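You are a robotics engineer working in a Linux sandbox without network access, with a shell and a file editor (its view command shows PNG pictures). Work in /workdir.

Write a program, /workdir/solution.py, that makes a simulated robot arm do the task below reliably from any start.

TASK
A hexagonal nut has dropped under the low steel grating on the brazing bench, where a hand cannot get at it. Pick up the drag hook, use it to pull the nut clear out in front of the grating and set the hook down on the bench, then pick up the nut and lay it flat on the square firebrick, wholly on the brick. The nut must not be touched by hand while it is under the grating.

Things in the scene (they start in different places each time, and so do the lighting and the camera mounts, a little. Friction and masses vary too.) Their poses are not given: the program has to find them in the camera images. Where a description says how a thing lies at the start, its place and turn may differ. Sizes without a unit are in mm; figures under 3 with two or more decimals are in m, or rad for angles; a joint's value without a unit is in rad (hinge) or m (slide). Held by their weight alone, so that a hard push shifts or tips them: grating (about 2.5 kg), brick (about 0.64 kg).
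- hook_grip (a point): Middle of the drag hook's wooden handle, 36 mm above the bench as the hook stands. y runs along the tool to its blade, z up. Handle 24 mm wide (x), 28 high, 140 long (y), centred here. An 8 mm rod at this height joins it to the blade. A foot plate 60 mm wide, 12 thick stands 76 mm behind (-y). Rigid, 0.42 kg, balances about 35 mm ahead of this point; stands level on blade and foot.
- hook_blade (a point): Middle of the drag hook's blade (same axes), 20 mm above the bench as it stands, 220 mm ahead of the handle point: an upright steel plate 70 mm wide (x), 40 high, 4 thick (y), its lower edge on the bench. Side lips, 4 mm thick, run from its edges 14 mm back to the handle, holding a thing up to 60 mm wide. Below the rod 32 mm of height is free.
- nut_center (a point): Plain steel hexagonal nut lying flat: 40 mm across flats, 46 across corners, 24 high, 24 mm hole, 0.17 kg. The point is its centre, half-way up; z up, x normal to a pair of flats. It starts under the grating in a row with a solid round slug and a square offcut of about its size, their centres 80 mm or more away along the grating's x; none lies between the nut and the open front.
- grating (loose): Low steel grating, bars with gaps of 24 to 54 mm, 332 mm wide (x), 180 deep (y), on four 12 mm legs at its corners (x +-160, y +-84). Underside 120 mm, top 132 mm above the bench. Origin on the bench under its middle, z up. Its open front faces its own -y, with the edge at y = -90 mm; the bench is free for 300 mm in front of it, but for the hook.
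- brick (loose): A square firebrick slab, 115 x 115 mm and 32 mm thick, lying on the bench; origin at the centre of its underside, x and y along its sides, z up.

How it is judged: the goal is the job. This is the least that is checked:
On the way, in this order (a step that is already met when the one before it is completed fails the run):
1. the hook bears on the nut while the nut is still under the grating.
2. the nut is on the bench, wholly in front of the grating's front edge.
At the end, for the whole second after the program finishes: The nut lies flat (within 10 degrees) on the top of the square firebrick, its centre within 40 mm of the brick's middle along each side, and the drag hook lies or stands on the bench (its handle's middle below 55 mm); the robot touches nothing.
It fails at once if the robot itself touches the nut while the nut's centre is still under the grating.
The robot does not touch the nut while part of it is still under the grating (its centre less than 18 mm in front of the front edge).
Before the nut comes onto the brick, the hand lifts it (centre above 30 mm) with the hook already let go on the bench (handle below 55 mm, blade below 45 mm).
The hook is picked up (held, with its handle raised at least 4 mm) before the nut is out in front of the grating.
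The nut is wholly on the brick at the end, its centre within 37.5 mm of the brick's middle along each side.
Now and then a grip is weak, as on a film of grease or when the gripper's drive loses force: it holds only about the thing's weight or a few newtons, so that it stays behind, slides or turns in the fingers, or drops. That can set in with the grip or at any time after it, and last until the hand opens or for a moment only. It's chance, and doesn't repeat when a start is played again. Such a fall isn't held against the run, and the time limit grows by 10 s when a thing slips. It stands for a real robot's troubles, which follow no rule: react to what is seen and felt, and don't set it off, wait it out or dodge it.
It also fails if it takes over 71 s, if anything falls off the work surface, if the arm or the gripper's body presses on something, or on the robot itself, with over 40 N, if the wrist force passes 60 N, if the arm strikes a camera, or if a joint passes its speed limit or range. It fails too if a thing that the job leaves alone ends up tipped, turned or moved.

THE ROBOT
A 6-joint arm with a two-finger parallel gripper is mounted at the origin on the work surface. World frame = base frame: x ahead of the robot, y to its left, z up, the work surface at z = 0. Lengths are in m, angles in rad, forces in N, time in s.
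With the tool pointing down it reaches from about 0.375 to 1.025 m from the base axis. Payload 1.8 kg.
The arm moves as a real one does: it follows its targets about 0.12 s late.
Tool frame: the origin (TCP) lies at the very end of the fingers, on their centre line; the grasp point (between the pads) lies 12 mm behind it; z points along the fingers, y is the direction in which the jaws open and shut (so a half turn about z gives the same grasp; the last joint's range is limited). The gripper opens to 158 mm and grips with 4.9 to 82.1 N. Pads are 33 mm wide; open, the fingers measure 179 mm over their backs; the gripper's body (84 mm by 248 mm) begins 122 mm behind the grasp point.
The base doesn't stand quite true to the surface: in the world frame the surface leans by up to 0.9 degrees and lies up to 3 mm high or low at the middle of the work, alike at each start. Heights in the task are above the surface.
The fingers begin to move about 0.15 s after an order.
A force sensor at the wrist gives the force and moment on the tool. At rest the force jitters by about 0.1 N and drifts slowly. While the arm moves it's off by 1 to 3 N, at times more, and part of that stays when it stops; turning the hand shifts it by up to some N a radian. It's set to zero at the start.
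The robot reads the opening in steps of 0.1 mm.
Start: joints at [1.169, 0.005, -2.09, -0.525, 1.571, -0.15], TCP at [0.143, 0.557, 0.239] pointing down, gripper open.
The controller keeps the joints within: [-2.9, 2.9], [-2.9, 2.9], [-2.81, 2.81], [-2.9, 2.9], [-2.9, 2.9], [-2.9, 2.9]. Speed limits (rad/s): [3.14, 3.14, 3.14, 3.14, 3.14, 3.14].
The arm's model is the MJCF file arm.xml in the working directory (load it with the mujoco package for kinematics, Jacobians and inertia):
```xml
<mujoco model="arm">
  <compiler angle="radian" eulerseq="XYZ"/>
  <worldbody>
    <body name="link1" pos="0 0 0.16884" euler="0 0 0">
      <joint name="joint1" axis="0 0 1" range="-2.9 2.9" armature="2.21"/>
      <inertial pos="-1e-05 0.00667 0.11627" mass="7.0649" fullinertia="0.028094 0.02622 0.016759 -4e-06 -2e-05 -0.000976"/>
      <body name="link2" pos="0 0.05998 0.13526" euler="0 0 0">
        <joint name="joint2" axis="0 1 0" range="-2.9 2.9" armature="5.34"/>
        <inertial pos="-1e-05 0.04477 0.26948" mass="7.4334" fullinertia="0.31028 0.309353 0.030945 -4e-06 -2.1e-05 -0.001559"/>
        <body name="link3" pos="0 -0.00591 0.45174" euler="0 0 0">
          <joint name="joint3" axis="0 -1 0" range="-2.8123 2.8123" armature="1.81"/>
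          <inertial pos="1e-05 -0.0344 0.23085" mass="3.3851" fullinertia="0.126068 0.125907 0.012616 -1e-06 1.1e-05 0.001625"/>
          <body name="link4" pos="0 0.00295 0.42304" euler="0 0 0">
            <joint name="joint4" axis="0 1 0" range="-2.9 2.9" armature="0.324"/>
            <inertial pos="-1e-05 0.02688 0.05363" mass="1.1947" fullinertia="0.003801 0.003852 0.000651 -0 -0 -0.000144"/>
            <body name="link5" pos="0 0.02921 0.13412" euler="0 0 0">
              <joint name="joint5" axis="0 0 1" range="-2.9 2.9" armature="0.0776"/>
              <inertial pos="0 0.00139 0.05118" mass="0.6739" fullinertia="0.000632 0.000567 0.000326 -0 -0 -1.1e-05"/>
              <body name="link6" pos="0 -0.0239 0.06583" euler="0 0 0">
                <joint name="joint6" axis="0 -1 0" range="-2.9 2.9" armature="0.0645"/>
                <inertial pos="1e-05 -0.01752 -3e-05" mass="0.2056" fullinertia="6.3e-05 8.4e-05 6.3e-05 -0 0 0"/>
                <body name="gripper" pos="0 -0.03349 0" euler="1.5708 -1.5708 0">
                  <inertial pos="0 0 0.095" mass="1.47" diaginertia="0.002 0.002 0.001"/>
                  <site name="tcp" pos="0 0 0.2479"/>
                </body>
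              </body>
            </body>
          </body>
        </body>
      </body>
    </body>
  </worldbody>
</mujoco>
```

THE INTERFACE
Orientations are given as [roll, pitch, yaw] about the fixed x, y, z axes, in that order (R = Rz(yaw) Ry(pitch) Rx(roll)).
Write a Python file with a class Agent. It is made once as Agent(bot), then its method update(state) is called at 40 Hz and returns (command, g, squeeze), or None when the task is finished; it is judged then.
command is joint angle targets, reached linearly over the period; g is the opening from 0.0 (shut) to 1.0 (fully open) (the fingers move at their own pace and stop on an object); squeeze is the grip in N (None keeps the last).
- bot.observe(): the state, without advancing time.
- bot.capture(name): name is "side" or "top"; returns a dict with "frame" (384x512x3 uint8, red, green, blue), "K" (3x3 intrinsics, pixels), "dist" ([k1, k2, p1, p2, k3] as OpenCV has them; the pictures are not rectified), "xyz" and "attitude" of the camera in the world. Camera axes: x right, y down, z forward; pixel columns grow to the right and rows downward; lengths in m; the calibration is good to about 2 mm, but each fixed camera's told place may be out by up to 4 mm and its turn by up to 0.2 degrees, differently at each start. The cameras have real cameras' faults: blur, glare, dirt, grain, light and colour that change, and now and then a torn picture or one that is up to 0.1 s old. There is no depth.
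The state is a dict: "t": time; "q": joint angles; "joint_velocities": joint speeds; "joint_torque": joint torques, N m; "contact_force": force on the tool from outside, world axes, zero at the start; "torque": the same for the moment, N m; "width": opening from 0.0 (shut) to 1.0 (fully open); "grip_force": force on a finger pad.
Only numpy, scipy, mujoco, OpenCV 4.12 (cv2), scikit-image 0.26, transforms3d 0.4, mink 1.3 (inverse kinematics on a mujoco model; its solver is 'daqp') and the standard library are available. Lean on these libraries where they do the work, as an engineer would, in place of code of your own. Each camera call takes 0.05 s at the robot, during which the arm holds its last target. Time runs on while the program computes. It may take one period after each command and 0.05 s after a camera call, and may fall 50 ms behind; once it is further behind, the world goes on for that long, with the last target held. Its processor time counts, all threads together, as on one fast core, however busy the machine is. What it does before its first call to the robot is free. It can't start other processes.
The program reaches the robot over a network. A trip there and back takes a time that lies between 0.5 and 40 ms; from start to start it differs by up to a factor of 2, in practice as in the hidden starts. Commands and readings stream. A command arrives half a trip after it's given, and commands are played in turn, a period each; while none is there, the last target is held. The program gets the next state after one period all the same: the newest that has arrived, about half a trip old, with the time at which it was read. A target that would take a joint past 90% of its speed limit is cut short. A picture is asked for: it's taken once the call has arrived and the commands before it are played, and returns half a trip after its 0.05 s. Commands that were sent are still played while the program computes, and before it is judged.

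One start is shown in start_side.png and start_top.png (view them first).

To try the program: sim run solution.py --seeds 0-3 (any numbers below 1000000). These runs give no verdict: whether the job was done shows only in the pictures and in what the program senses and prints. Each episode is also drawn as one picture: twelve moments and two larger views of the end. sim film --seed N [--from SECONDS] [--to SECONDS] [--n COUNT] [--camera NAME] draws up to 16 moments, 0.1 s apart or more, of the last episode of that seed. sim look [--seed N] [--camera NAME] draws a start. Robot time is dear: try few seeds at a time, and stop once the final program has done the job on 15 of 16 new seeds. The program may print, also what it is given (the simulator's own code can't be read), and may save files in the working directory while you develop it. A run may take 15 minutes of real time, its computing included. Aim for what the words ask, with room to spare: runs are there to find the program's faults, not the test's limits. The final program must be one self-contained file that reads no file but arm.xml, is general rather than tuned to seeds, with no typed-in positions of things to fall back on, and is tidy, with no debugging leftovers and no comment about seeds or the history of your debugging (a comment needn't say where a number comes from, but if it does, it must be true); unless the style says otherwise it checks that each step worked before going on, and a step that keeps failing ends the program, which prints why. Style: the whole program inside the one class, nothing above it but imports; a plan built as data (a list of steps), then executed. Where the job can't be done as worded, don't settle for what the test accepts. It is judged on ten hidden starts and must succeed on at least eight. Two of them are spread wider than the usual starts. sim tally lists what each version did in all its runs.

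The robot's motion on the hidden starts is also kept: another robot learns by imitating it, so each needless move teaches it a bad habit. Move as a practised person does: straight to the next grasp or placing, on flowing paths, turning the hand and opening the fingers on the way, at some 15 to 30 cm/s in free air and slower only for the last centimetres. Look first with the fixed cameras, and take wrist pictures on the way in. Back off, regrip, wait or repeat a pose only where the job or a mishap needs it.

View /workdir/start_side.png

View /workdir/start_top.png

```bash
cd /workdir; ls -la; cat arm.xml | head -5; sim --help; nproc; python -V
```

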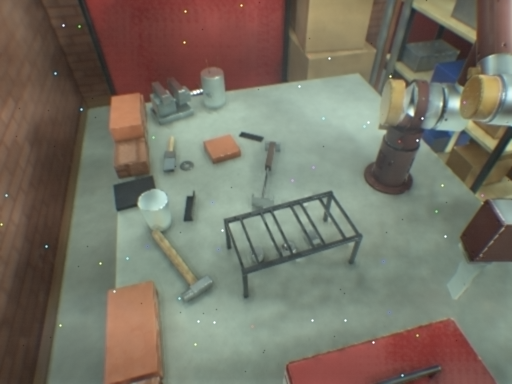

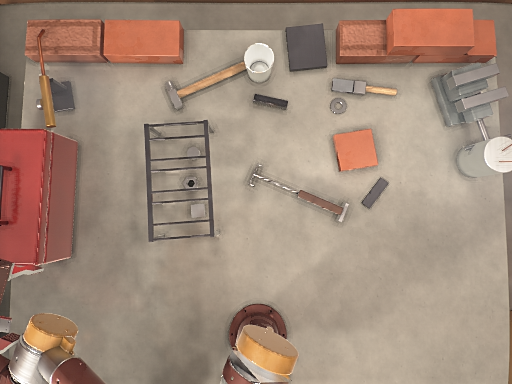

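```text
total 468
drwxr-xr-x  3 agent agent   4096 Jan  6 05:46 .
drwxr-xr-x 23 root  root    4096 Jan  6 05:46 ..
-rw-r--r--  1 agent agent   2087 Jan  1  1970 arm.xml
drwxr-xr-x  2 agent agent   4096 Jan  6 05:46 pics
-rw-r--r--  1 agent agent 216964 Jan  1  1970 start_side.png
-rw-r--r--  1 agent agent 244309 Jan  1  1970 start_top.png
<mujoco model="arm">
  <compiler angle="radian" eulerseq="XYZ"/>
  <worldbody>
    <body name="link1" pos="0 0 0.16884" euler="0 0 0">
      <joint name="joint1" axis="0 0 1" range="-2.9 2.9" armature="2.21"/>
usage: sim [-h] {run,look,film,tally} ...

positional arguments:
  {run,look,film,tally}

options:
  -h, --help            show this help message and exit
4
Python 3.13.15
```

```bash
cd /workdir; sim run --help; sim look --help; sim film --help; ls pics; python -c "
import cv2
for n in ['top','side']:
    a=cv2.imread(f'start_{n}.png'); cv2.imwrite(f'/tmp/{n}3.png',cv2.resize(a[60:300,110:430],None,fx=4,fy=4,interpolation=cv2.INTER_CUBIC))
"; pip list 2>/dev/null
```

View /tmp/top3.png

View /tmp/side3.png

```text
usage: sim run [-h] [--seeds SEEDS] [--film] program

positional arguments:
  program

options:
  -h, --help     show this help message and exit
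  --seeds SEEDS
  --film
usage: sim look [-h] [--seed SEED] [--camera CAMERA]

options:
  -h, --help       show this help message and exit
  --seed SEED
  --camera CAMERA
usage: sim film [-h] [--seed SEED] [--from START] [--to STOP] [--n N]
                [--camera CAMERA]

options:
  -h, --help       show this help message and exit
  --seed SEED
  --from START
  --to STOP
  --n N
  --camera CAMERA
```

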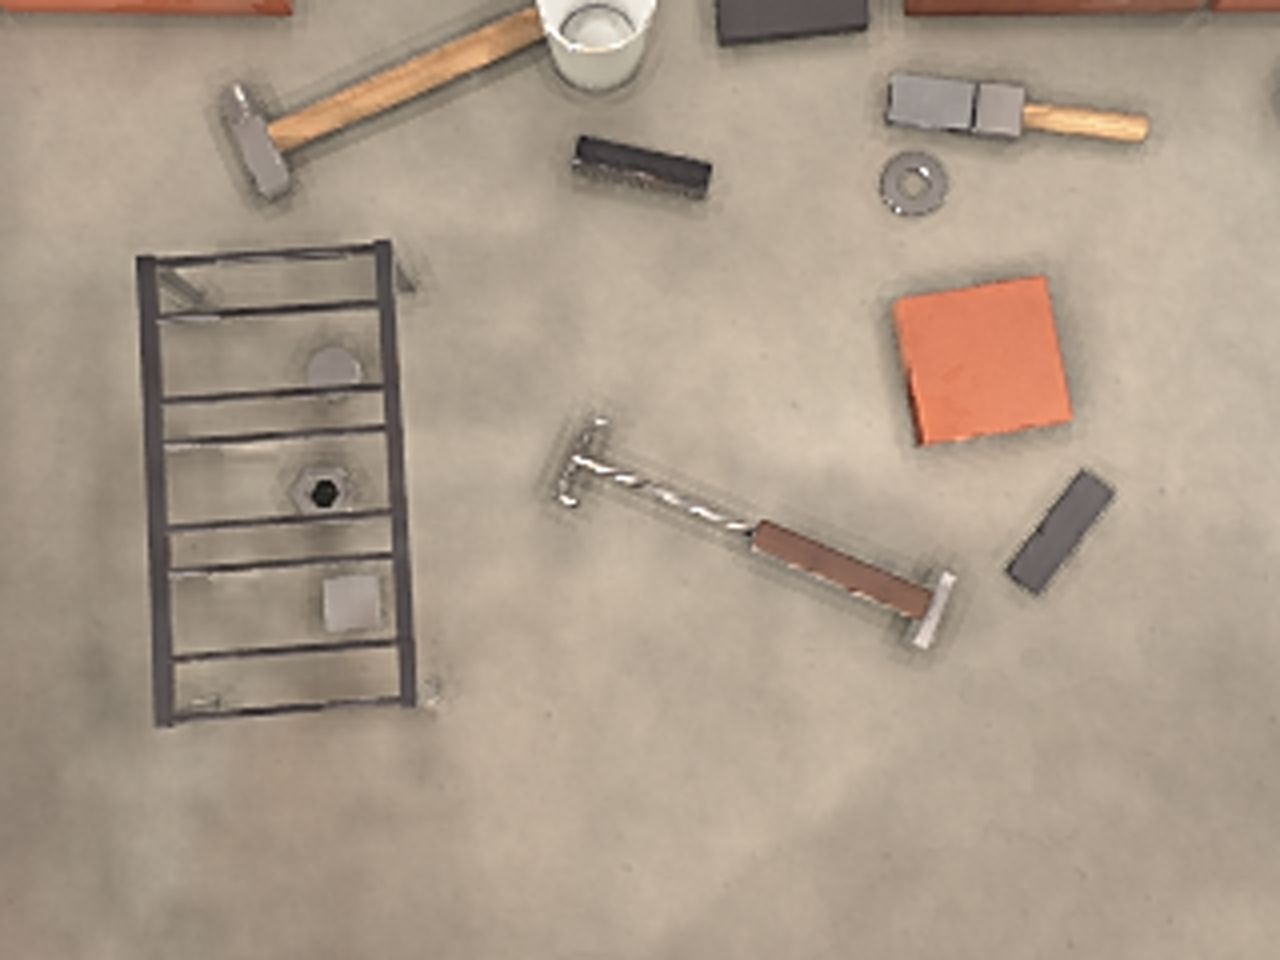

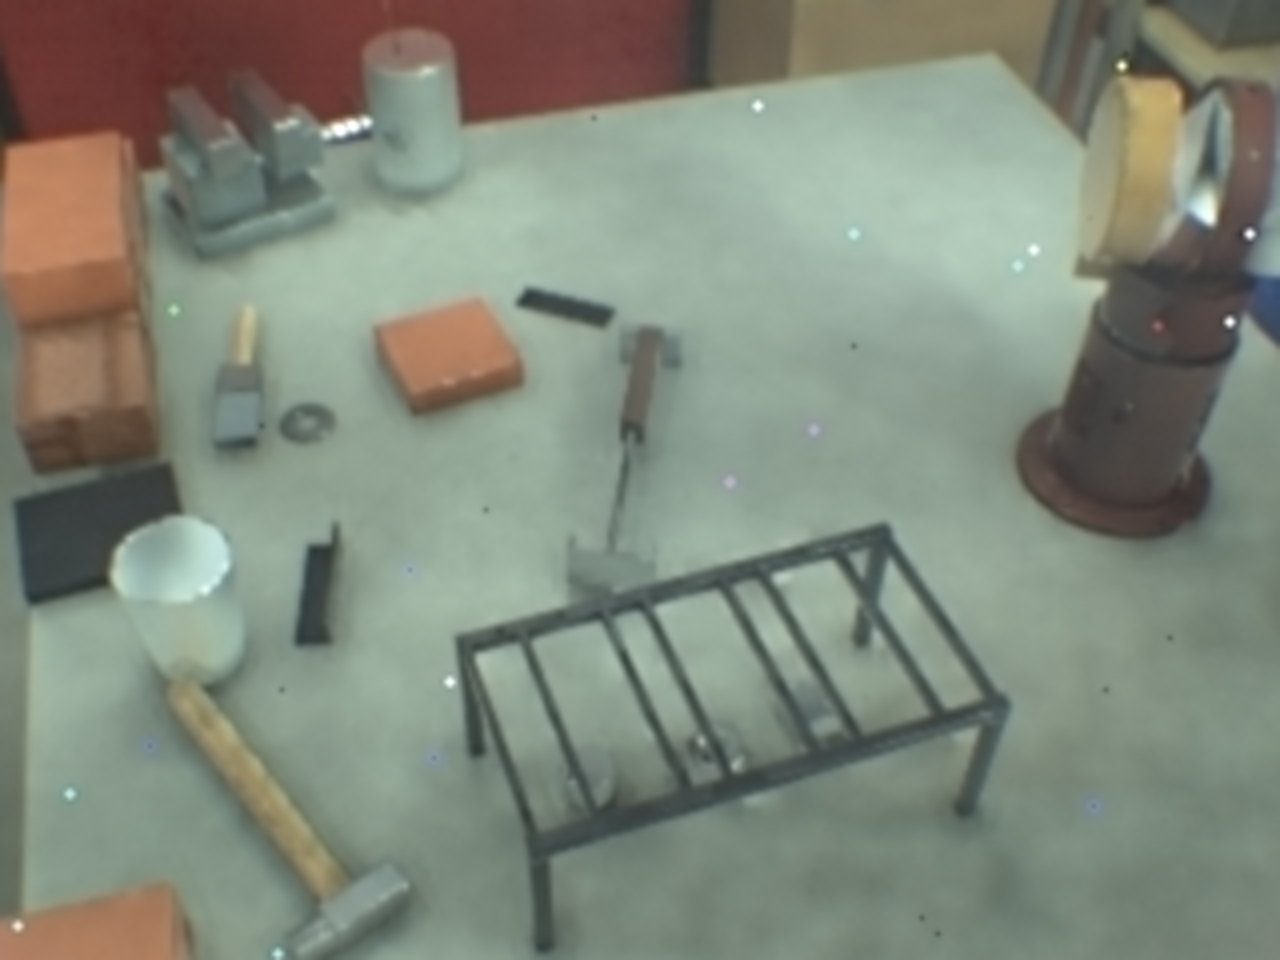

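```bash
cd /workdir; mkdir -p data; cat > grab.py <<'E'
import numpy as np, pickle, time, os
class Agent:
    def __init__(s,bot):
        s.bot=bot
    def update(s,st):
        d={'st':st,'top':[],'side':[]}
        for i in range(3):
            for n in('top','side'): d[n].append(s.bot.capture(n))
        k=len(os.listdir('data'))
        pickle.dump(d,open(f'data/{k:03d}_{int(time.time()*1000)%100000}.pkl','wb'))
        print(k,st)
        for n in('top','side'): print({a:b for a,b in d[n][0].items() if a!='frame'})
        return None
E
time sim run grab.py --seeds 0-1; ls data pics; sim look --seed 2; sim tally
```

```text
seed 0: ran (1.61 s)
  peaks (forces smoothed over 0.04 s; joint_speed as a share of its limit): {'wrist_N': 0.72, 'joint_speed': 0.0}
  printed:
    0 {'t': 0.0, 'q': array([ 1.1695409 ,  0.00557385, -2.09967969, -0.51871619,  1.57093458,
           -0.15055725]), 'joint_velocities': array([-0.00418849,  0.00689582, -0.0079242 ,  0.00484401, -0.00589305,
            0.00039878]), 'joint_torque': array([-5.36085098e-02, -3.88302892e+01,  2.35256944e+01, -5.34535171e+00,
           -1.48326873e-02,  4.57977550e-03]), 'contact_force': array([0., 0., 0.]), 'torque': array([-4.45249802e-05, -6.26480696e-04,  3.78964688e-04]), 'grip_force': 0.0, 'width': 1.0001013427919938}
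    {'K': array([[382.64,   0.  , 258.7 ],
           [  0.  , 382.64, 170.06],
           [  0.  ,   0.  ,   1.  ]]), 'dist': array([ 0.16, -0.22,  0.  ,  0.  ,  0.  ]), 'xyz': array([ 0.37311265, -0.03115605,  1.20157448]), 'attitude': array([-3.04838378,  0.00462015, -1.55829862])}
    {'K': array([[348.82133333,   0.        , 255.5       ],
           [  0.        , 348.82133333, 191.5       ],
           [  0.        ,   0.        ,   1.        ]]), 'dist': array([-0.05,  0.06,  0.  ,  0.  ,  0.  ]), 'xyz': array([0.67640924, 0.74981754, 0.88856967]), 'attitude': array([-2.37819990e+00,  8.67427331e-05,  2.89890712e+00])}
seed 1: ran (1.61 s)
  peaks (forces smoothed over 0.04 s; joint_speed as a share of its limit): {'wrist_N': 0.72, 'joint_speed': 0.0}
  printed:
    1 {'t': 0.0, 'q': array([ 1.16956695,  0.00559773, -2.09971602, -0.51874212,  1.57094193,
           -0.15048833]), 'joint_velocities': array([-0.00482337,  0.00734337, -0.0077888 ,  0.0051879 , -0.00412639,
            0.00119985]), 'joint_torque': array([-5.11799392e-02, -3.88449747e+01,  2.35312372e+01, -5.34368855e+00,
           -2.45723203e-03,  1.05291092e-02]), 'contact_force': array([0., 0., 0.]), 'torque': array([0.00726127, 0.00484057, 0.00273613]), 'grip_force': 0.0, 'width': 1.0001013427919938}
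    {'K': array([[382.64,   0.  , 258.7 ],
           [  0.  , 382.64, 170.06],
           [  0.  ,   0.  ,   1.  ]]), 'dist': array([ 0.16, -0.22,  0.  ,  0.  ,  0.  ]), 'xyz': array([ 0.3749046 , -0.011166  ,  1.18512925]), 'attitude': array([-3.0455613 , -0.02252053, -1.55652826])}
    {'K': array([[348.82133333,   0.        , 255.5       ],
           [  0.        , 348.82133333, 191.5       ],
           [  0.        ,   0.        ,   1.        ]]), 'dist': array([-0.05,  0.06,  0.  ,  0.  ,  0.  ]), 'xyz': array([0.69282054, 0.74747888, 0.88410101]), 'attitude': array([-2.36735154e+00, -1.39969844e-03,  2.85796612e+00])}
2 run
data:
000_22651.pkl
001_22670.pkl

pics:
picture: /workdir/pics/look_1.png
version 1, grab.py: 2 runs, on seeds 0-1; peak wrist force 1 N, highest fall 0 mm, largest shift of a thing to be left alone 0 mm
The program as it stands hasn't run.

real	0m6.355s
user	0m0.036s
sys	0m0.010s
```

```bash
cd /workdir; sed -i '/print/d' grab.py; sim run grab.py --seeds 2-23 | grep -c ran; ls data pics; cat > mont.py <<'E'
import cv2,pickle,glob,numpy as np
F=sorted(glob.glob('data/*.pkl'))
for n in('top','side'):
  for h in range(2):
    ims=[pickle.load(open(f,'rb'))[n][0]['frame'][:,:,::-1].copy() for f in F[h*12:h*12+12]]
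    for i,a in enumerate(ims): cv2.putText(a,str(h*12+i),(5,25),0,1,(0,255,0),2)
    cv2.imwrite(f'/tmp/m_{n}{h}.png',np.vstack([np.hstack(ims[i:i+4]) for i in(0,4,8)]))
E
python mont.py
```

View /tmp/m_top0.png

View /tmp/m_top1.png

View /tmp/m_side0.png

```text
22
data:
000_22651.pkl
001_22670.pkl
002_39280.pkl
003_40632.pkl
004_40786.pkl
005_40939.pkl
006_47393.pkl
007_48338.pkl
008_48491.pkl
009_49018.pkl
010_54911.pkl
011_56151.pkl
012_56425.pkl
013_56733.pkl
014_62554.pkl
015_64313.pkl
016_64364.pkl
017_64686.pkl
018_70351.pkl
019_71953.pkl
020_72200.pkl
021_72512.pkl
022_77140.pkl
023_78407.pkl

pics:
look_1.png
```

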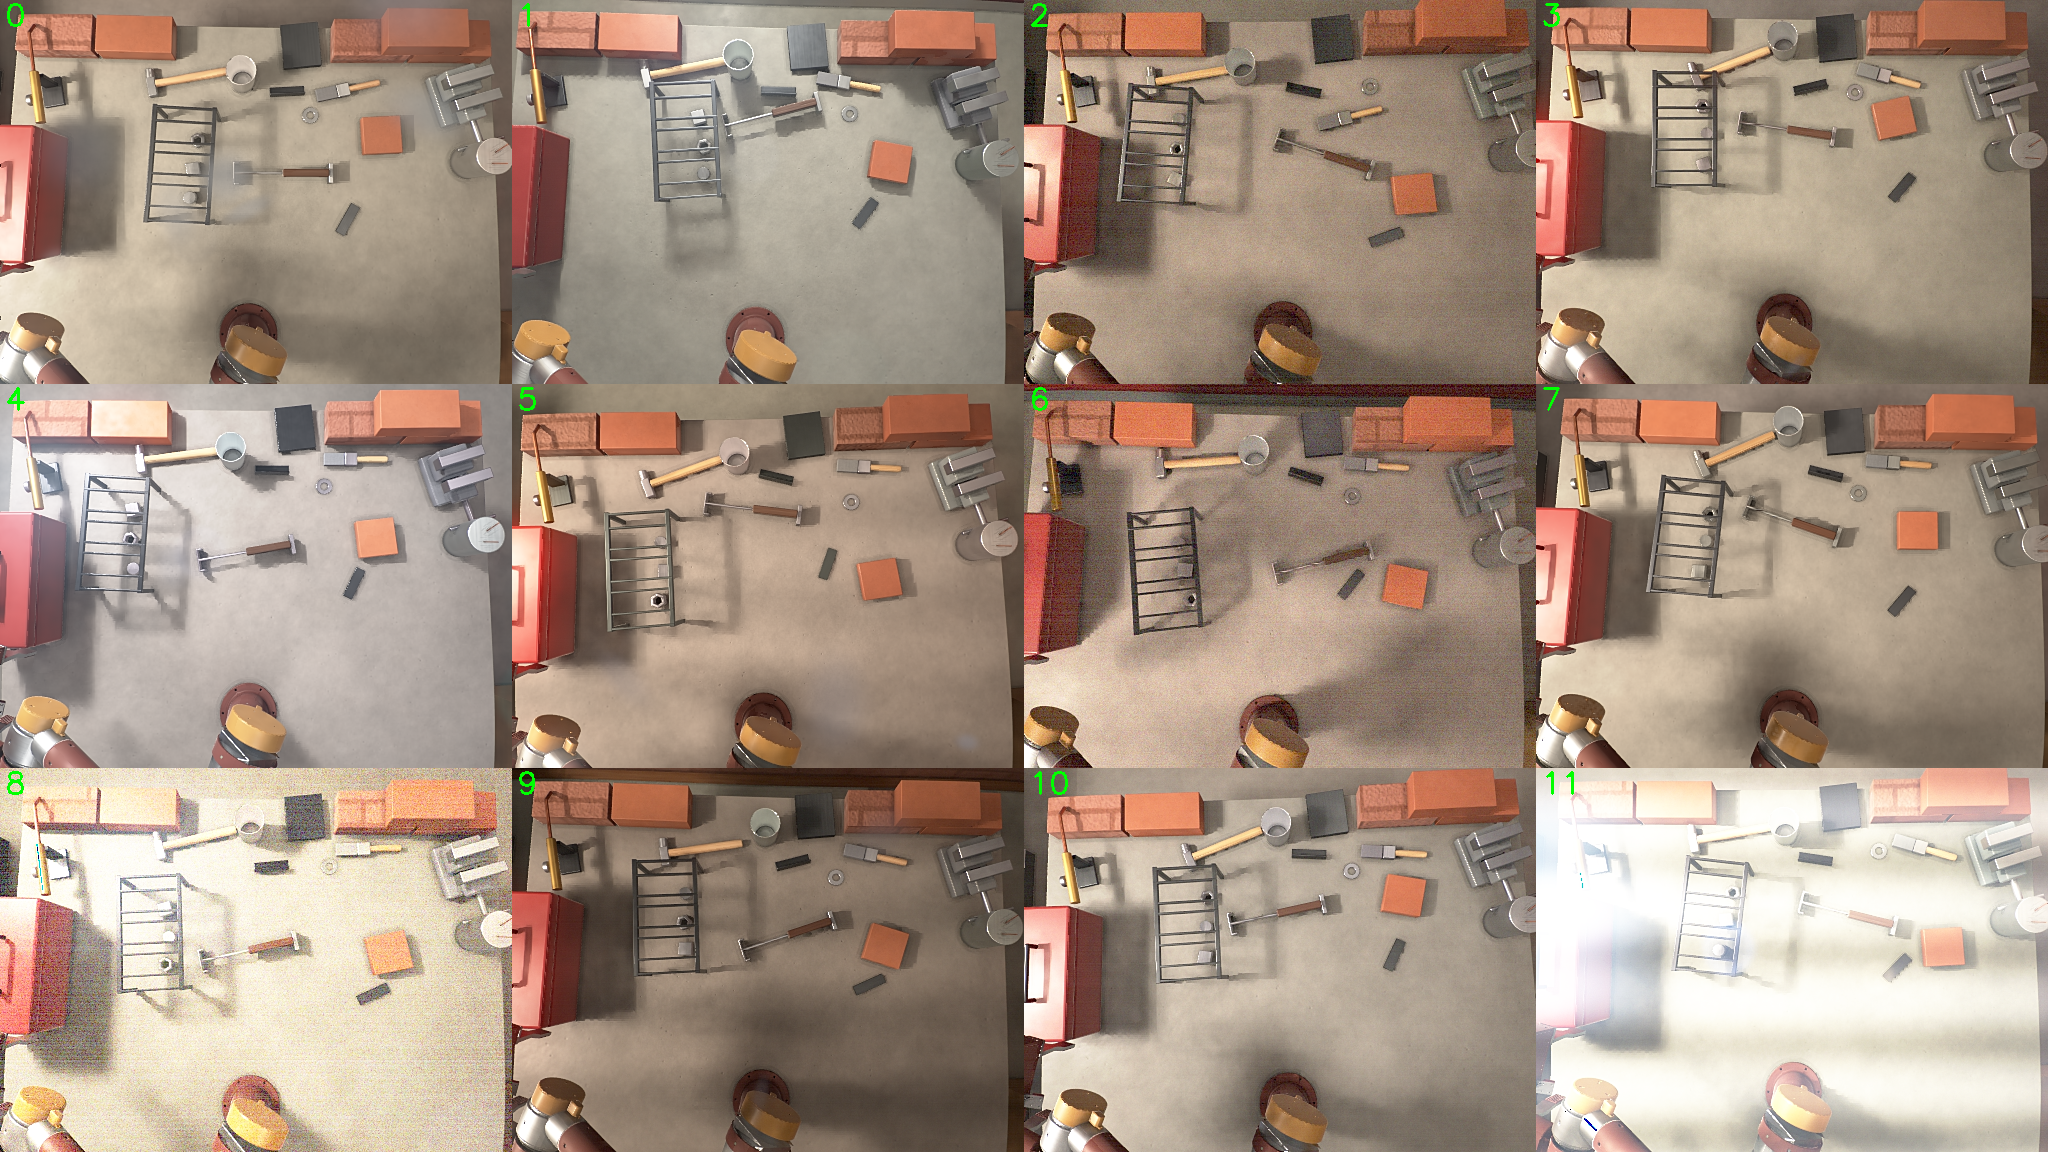

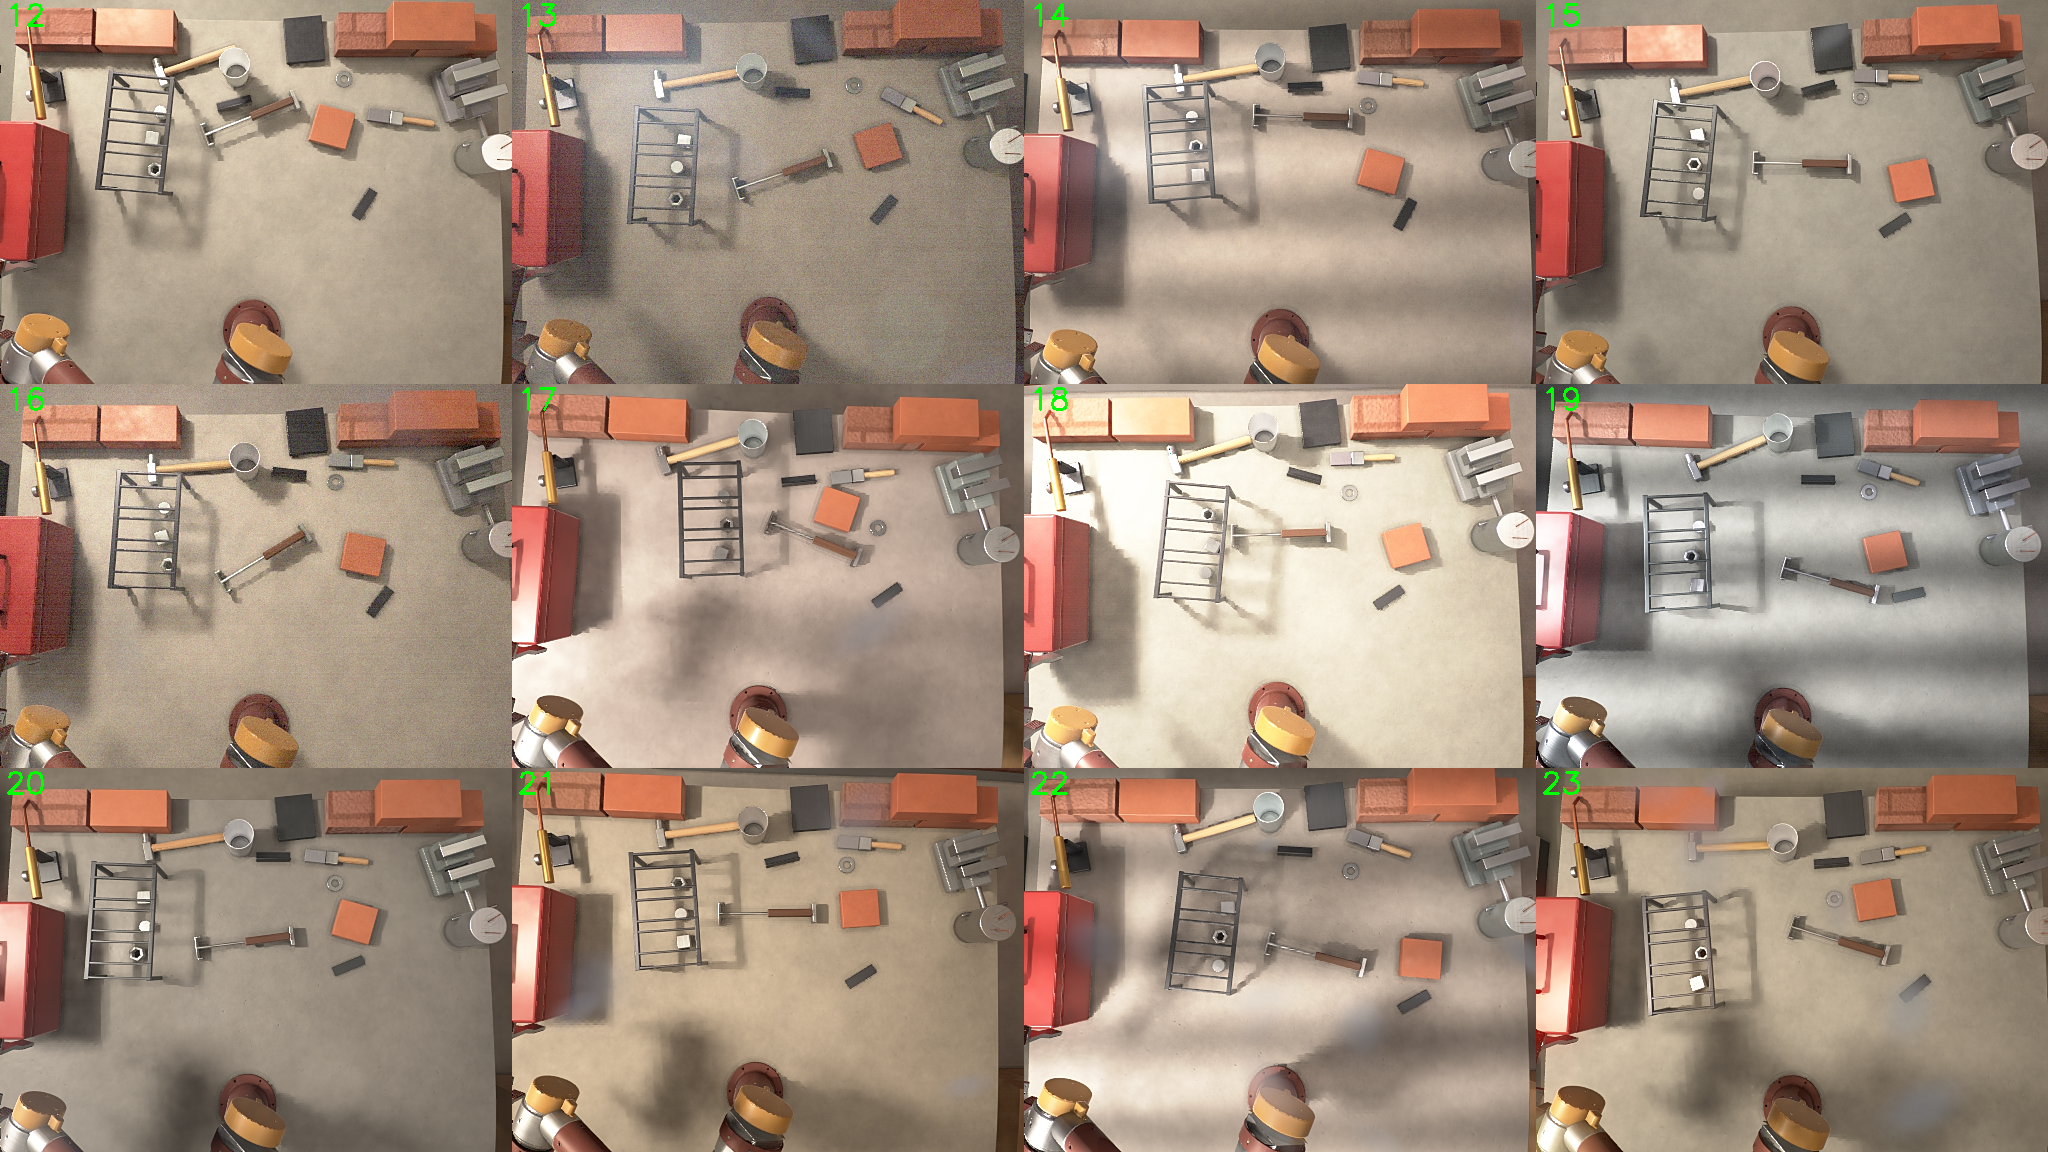

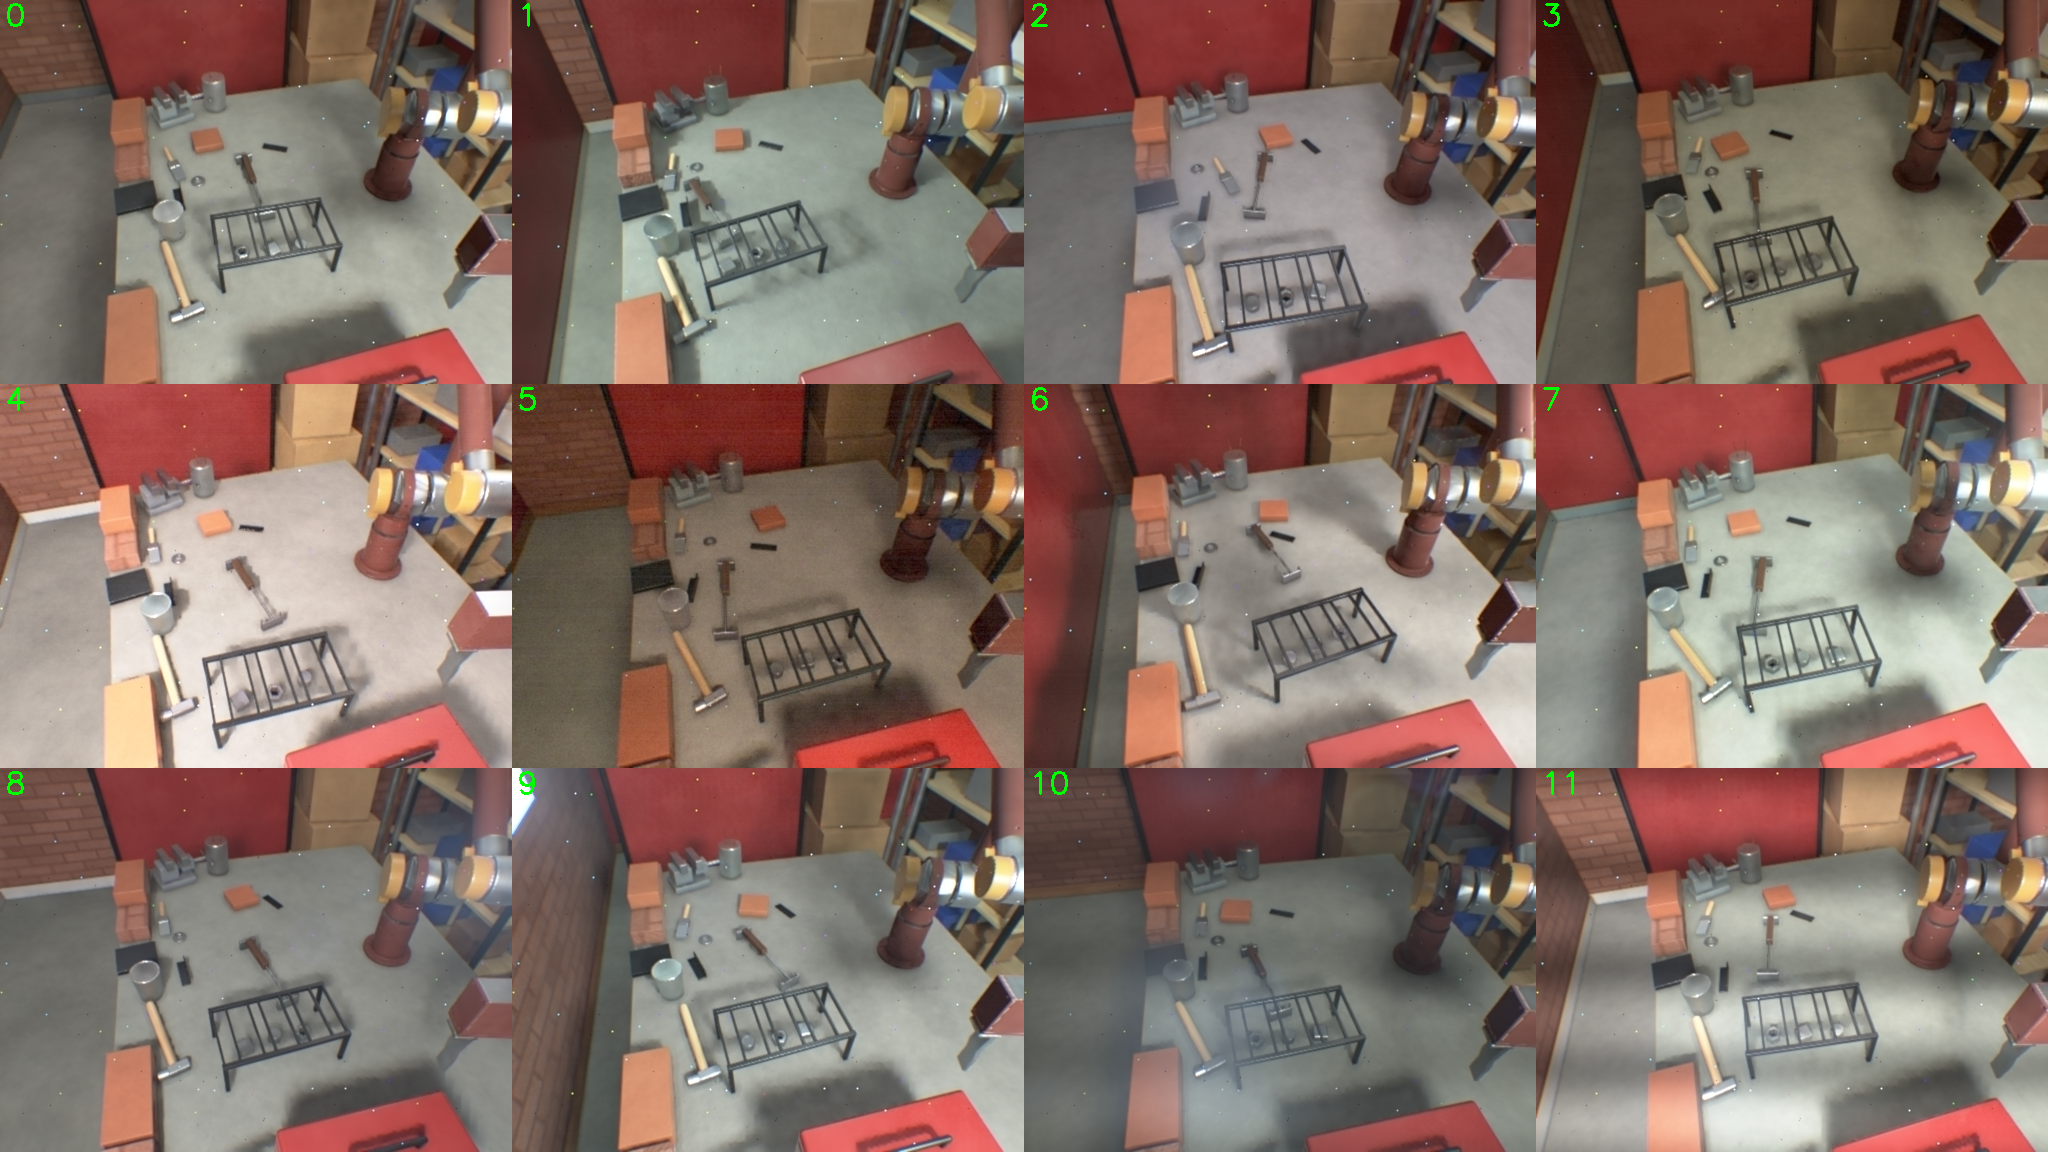

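```bash
cd /workdir; cat > util.py <<'E'
import cv2,pickle,glob,numpy as np
from scipy.spatial.transform import Rotation as Ro
F=sorted(glob.glob('data/*.pkl'))
def load(i): return pickle.load(open(F[i],'rb'))
def proj(c,P):
    R=Ro.from_euler('xyz',c['attitude']).as_matrix()
    p=(P-c['xyz'])@R; u=p[...,:2]/p[...,2:]; r=(u**2).sum(-1,keepdims=True)
    u=u*(1+c['dist'][0]*r+c['dist'][1]*r*r)
    return u*[c['K'][0,0],c['K'][1,1]]+c['K'][:2,2]
def ortho(c,img,o,yaw,hx,hy,z,res):
    x,y=np.meshgrid(np.arange(-hx,hx+1e-9,res),np.arange(-hy,hy+1e-9,res))
    P=np.stack([o[0]+x*np.cos(yaw)-y*np.sin(yaw),o[1]+x*np.sin(yaw)+y*np.cos(yaw),x*0+z],-1)
    return cv2.remap(img,proj(c,P).astype('f4'),None,cv2.INTER_CUBIC)
def avg(d,n): return np.mean([c['frame'] for c in d[n]],0).astype('u1')
E
python - <<'E'
from util import *
rows=[]
for i in (0,4,15):
    d=load(i); rows.append(np.hstack([ortho(d[n][0],avg(d,n),(.6,.28),0,.3,.2,.13,.001) for n in('top','side')]))
cv2.imwrite('/tmp/o.png',np.vstack(rows)[:,:,::-1])
for i in range(24):
    d=load(i); print(i,[[round(c['frame'].mean(),1) for c in d[n]] for n in('top','side')],[round(np.abs(d['top'][k]['frame'].astype(int)-d['top'][k+1]['frame']).mean(),1) for k in(0,1)])
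E
```

View /tmp/o.png

```text
0 [[np.float64(139.5), np.float64(139.5), np.float64(139.5)], [np.float64(113.7), np.float64(113.7), np.float64(113.7)]] [np.float64(0.2), np.float64(0.2)]
1 [[np.float64(142.1), np.float64(142.1), np.float64(142.1)], [np.float64(112.0), np.float64(111.4), np.float64(111.0)]] [np.float64(0.6), np.float64(0.6)]
2 [[np.float64(122.0), np.float64(122.1), np.float64(122.0)], [np.float64(111.0), np.float64(111.0), np.float64(110.9)]] [np.float64(8.2), np.float64(8.1)]
3 [[np.float64(134.2), np.float64(134.2), np.float64(134.2)], [np.float64(87.5), np.float64(87.5), np.float64(87.5)]] [np.float64(2.3), np.float64(2.3)]
4 [[np.float64(167.7), np.float64(167.7), np.float64(167.7)], [np.float64(157.5), np.float64(157.5), np.float64(157.6)]] [np.float64(0.2), np.float64(0.2)]
5 [[np.float64(132.1), np.float64(132.0), np.float64(132.1)], [np.float64(84.3), np.float64(83.5), np.float64(83.7)]] [np.float64(4.1), np.float64(4.1)]
6 [[np.float64(128.8), np.float64(128.7), np.float64(128.6)], [np.float64(115.4), np.float64(114.4), np.float64(113.3)]] [np.float64(10.2), np.float64(10.2)]
7 [[np.float64(136.0), np.float64(136.0), np.float64(136.0)], [np.float64(140.9), np.float64(140.4), np.float64(140.1)]] [np.float64(0.7), np.float64(0.7)]
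8 [[np.float64(199.5), np.float64(199.5), np.float64(199.3)], [np.float64(112.3), np.float64(112.5), np.float64(112.4)]] [np.float64(13.3), np.float64(13.4)]
9 [[np.float64(96.2), np.float64(96.4), np.float64(96.5)], [np.float64(117.7), np.float64(117.8), np.float64(117.7)]] [np.float64(4.9), np.float64(4.9)]
10 [[np.float64(145.5), np.float64(145.6), np.float64(145.5)], [np.float64(93.3), np.float64(92.7), np.float64(91.1)]] [np.float64(2.5), np.float64(2.5)]
11 [[np.float64(222.7), np.float64(222.9), np.float64(222.9)], [np.float64(132.1), np.float64(127.6), np.float64(124.0)]] [np.float64(13.7), np.float64(14.5)]
12 [[np.float64(148.0), np.float64(147.9), np.float64(148.0)], [np.float64(96.1), np.float64(97.4), np.float64(96.5)]] [np.float64(2.4), np.float64(2.4)]
13 [[np.float64(129.0), np.float64(129.1), np.float64(129.1)], [np.float64(77.4), np.float64(77.3), np.float64(77.4)]] [np.float64(8.5), np.float64(8.6)]
14 [[np.float64(143.7), np.float64(143.4), np.float64(143.3)], [np.float64(141.8), np.float64(141.9), np.float64(142.2)]] [np.float64(13.4), np.float64(12.9)]
15 [[np.float64(135.8), np.float64(135.8), np.float64(135.8)], [np.float64(99.8), np.float64(99.4), np.float64(99.1)]] [np.float64(1.7), np.float64(1.7)]
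16 [[np.float64(143.4), np.float64(143.4), np.float64(143.4)], [np.float64(121.2), np.float64(121.3), np.float64(121.2)]] [np.float64(7.7), np.float64(7.7)]
17 [[np.float64(146.2), np.float64(146.3), np.float64(146.3)], [np.float64(111.1), np.float64(111.2), np.float64(111.4)]] [np.float64(3.7), np.float64(3.7)]
18 [[np.float64(193.1), np.float64(193.1), np.float64(193.1)], [np.float64(143.6), np.float64(143.6), np.float64(143.5)]] [np.float64(1.8), np.float64(1.7)]
19 [[np.float64(141.2), np.float64(140.9), np.float64(140.8)], [np.float64(87.2), np.float64(87.2), np.float64(87.2)]] [np.float64(20.5), np.float64(20.9)]
20 [[np.float64(123.8), np.float64(123.8), np.float64(123.8)], [np.float64(109.7), np.float64(109.7), np.float64(109.7)]] [np.float64(0.3), np.float64(0.3)]
21 [[np.float64(133.1), np.float64(133.1), np.float64(133.1)], [np.float64(108.8), np.float64(108.7), np.float64(108.4)]] [np.float64(1.2), np.float64(1.2)]
22 [[np.float64(143.9), np.float64(144.2), np.float64(144.3)], [np.float64(111.4), np.float64(111.4), np.float64(111.2)]] [np.float64(14.9), np.float64(15.1)]
23 [[np.float64(129.9), np.float64(129.9), np.float64(129.9)], [np.float64(116.9), np.float64(116.7), np.float64(116.3)]] [np.float64(0.3), np.float64(0.2)]
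```

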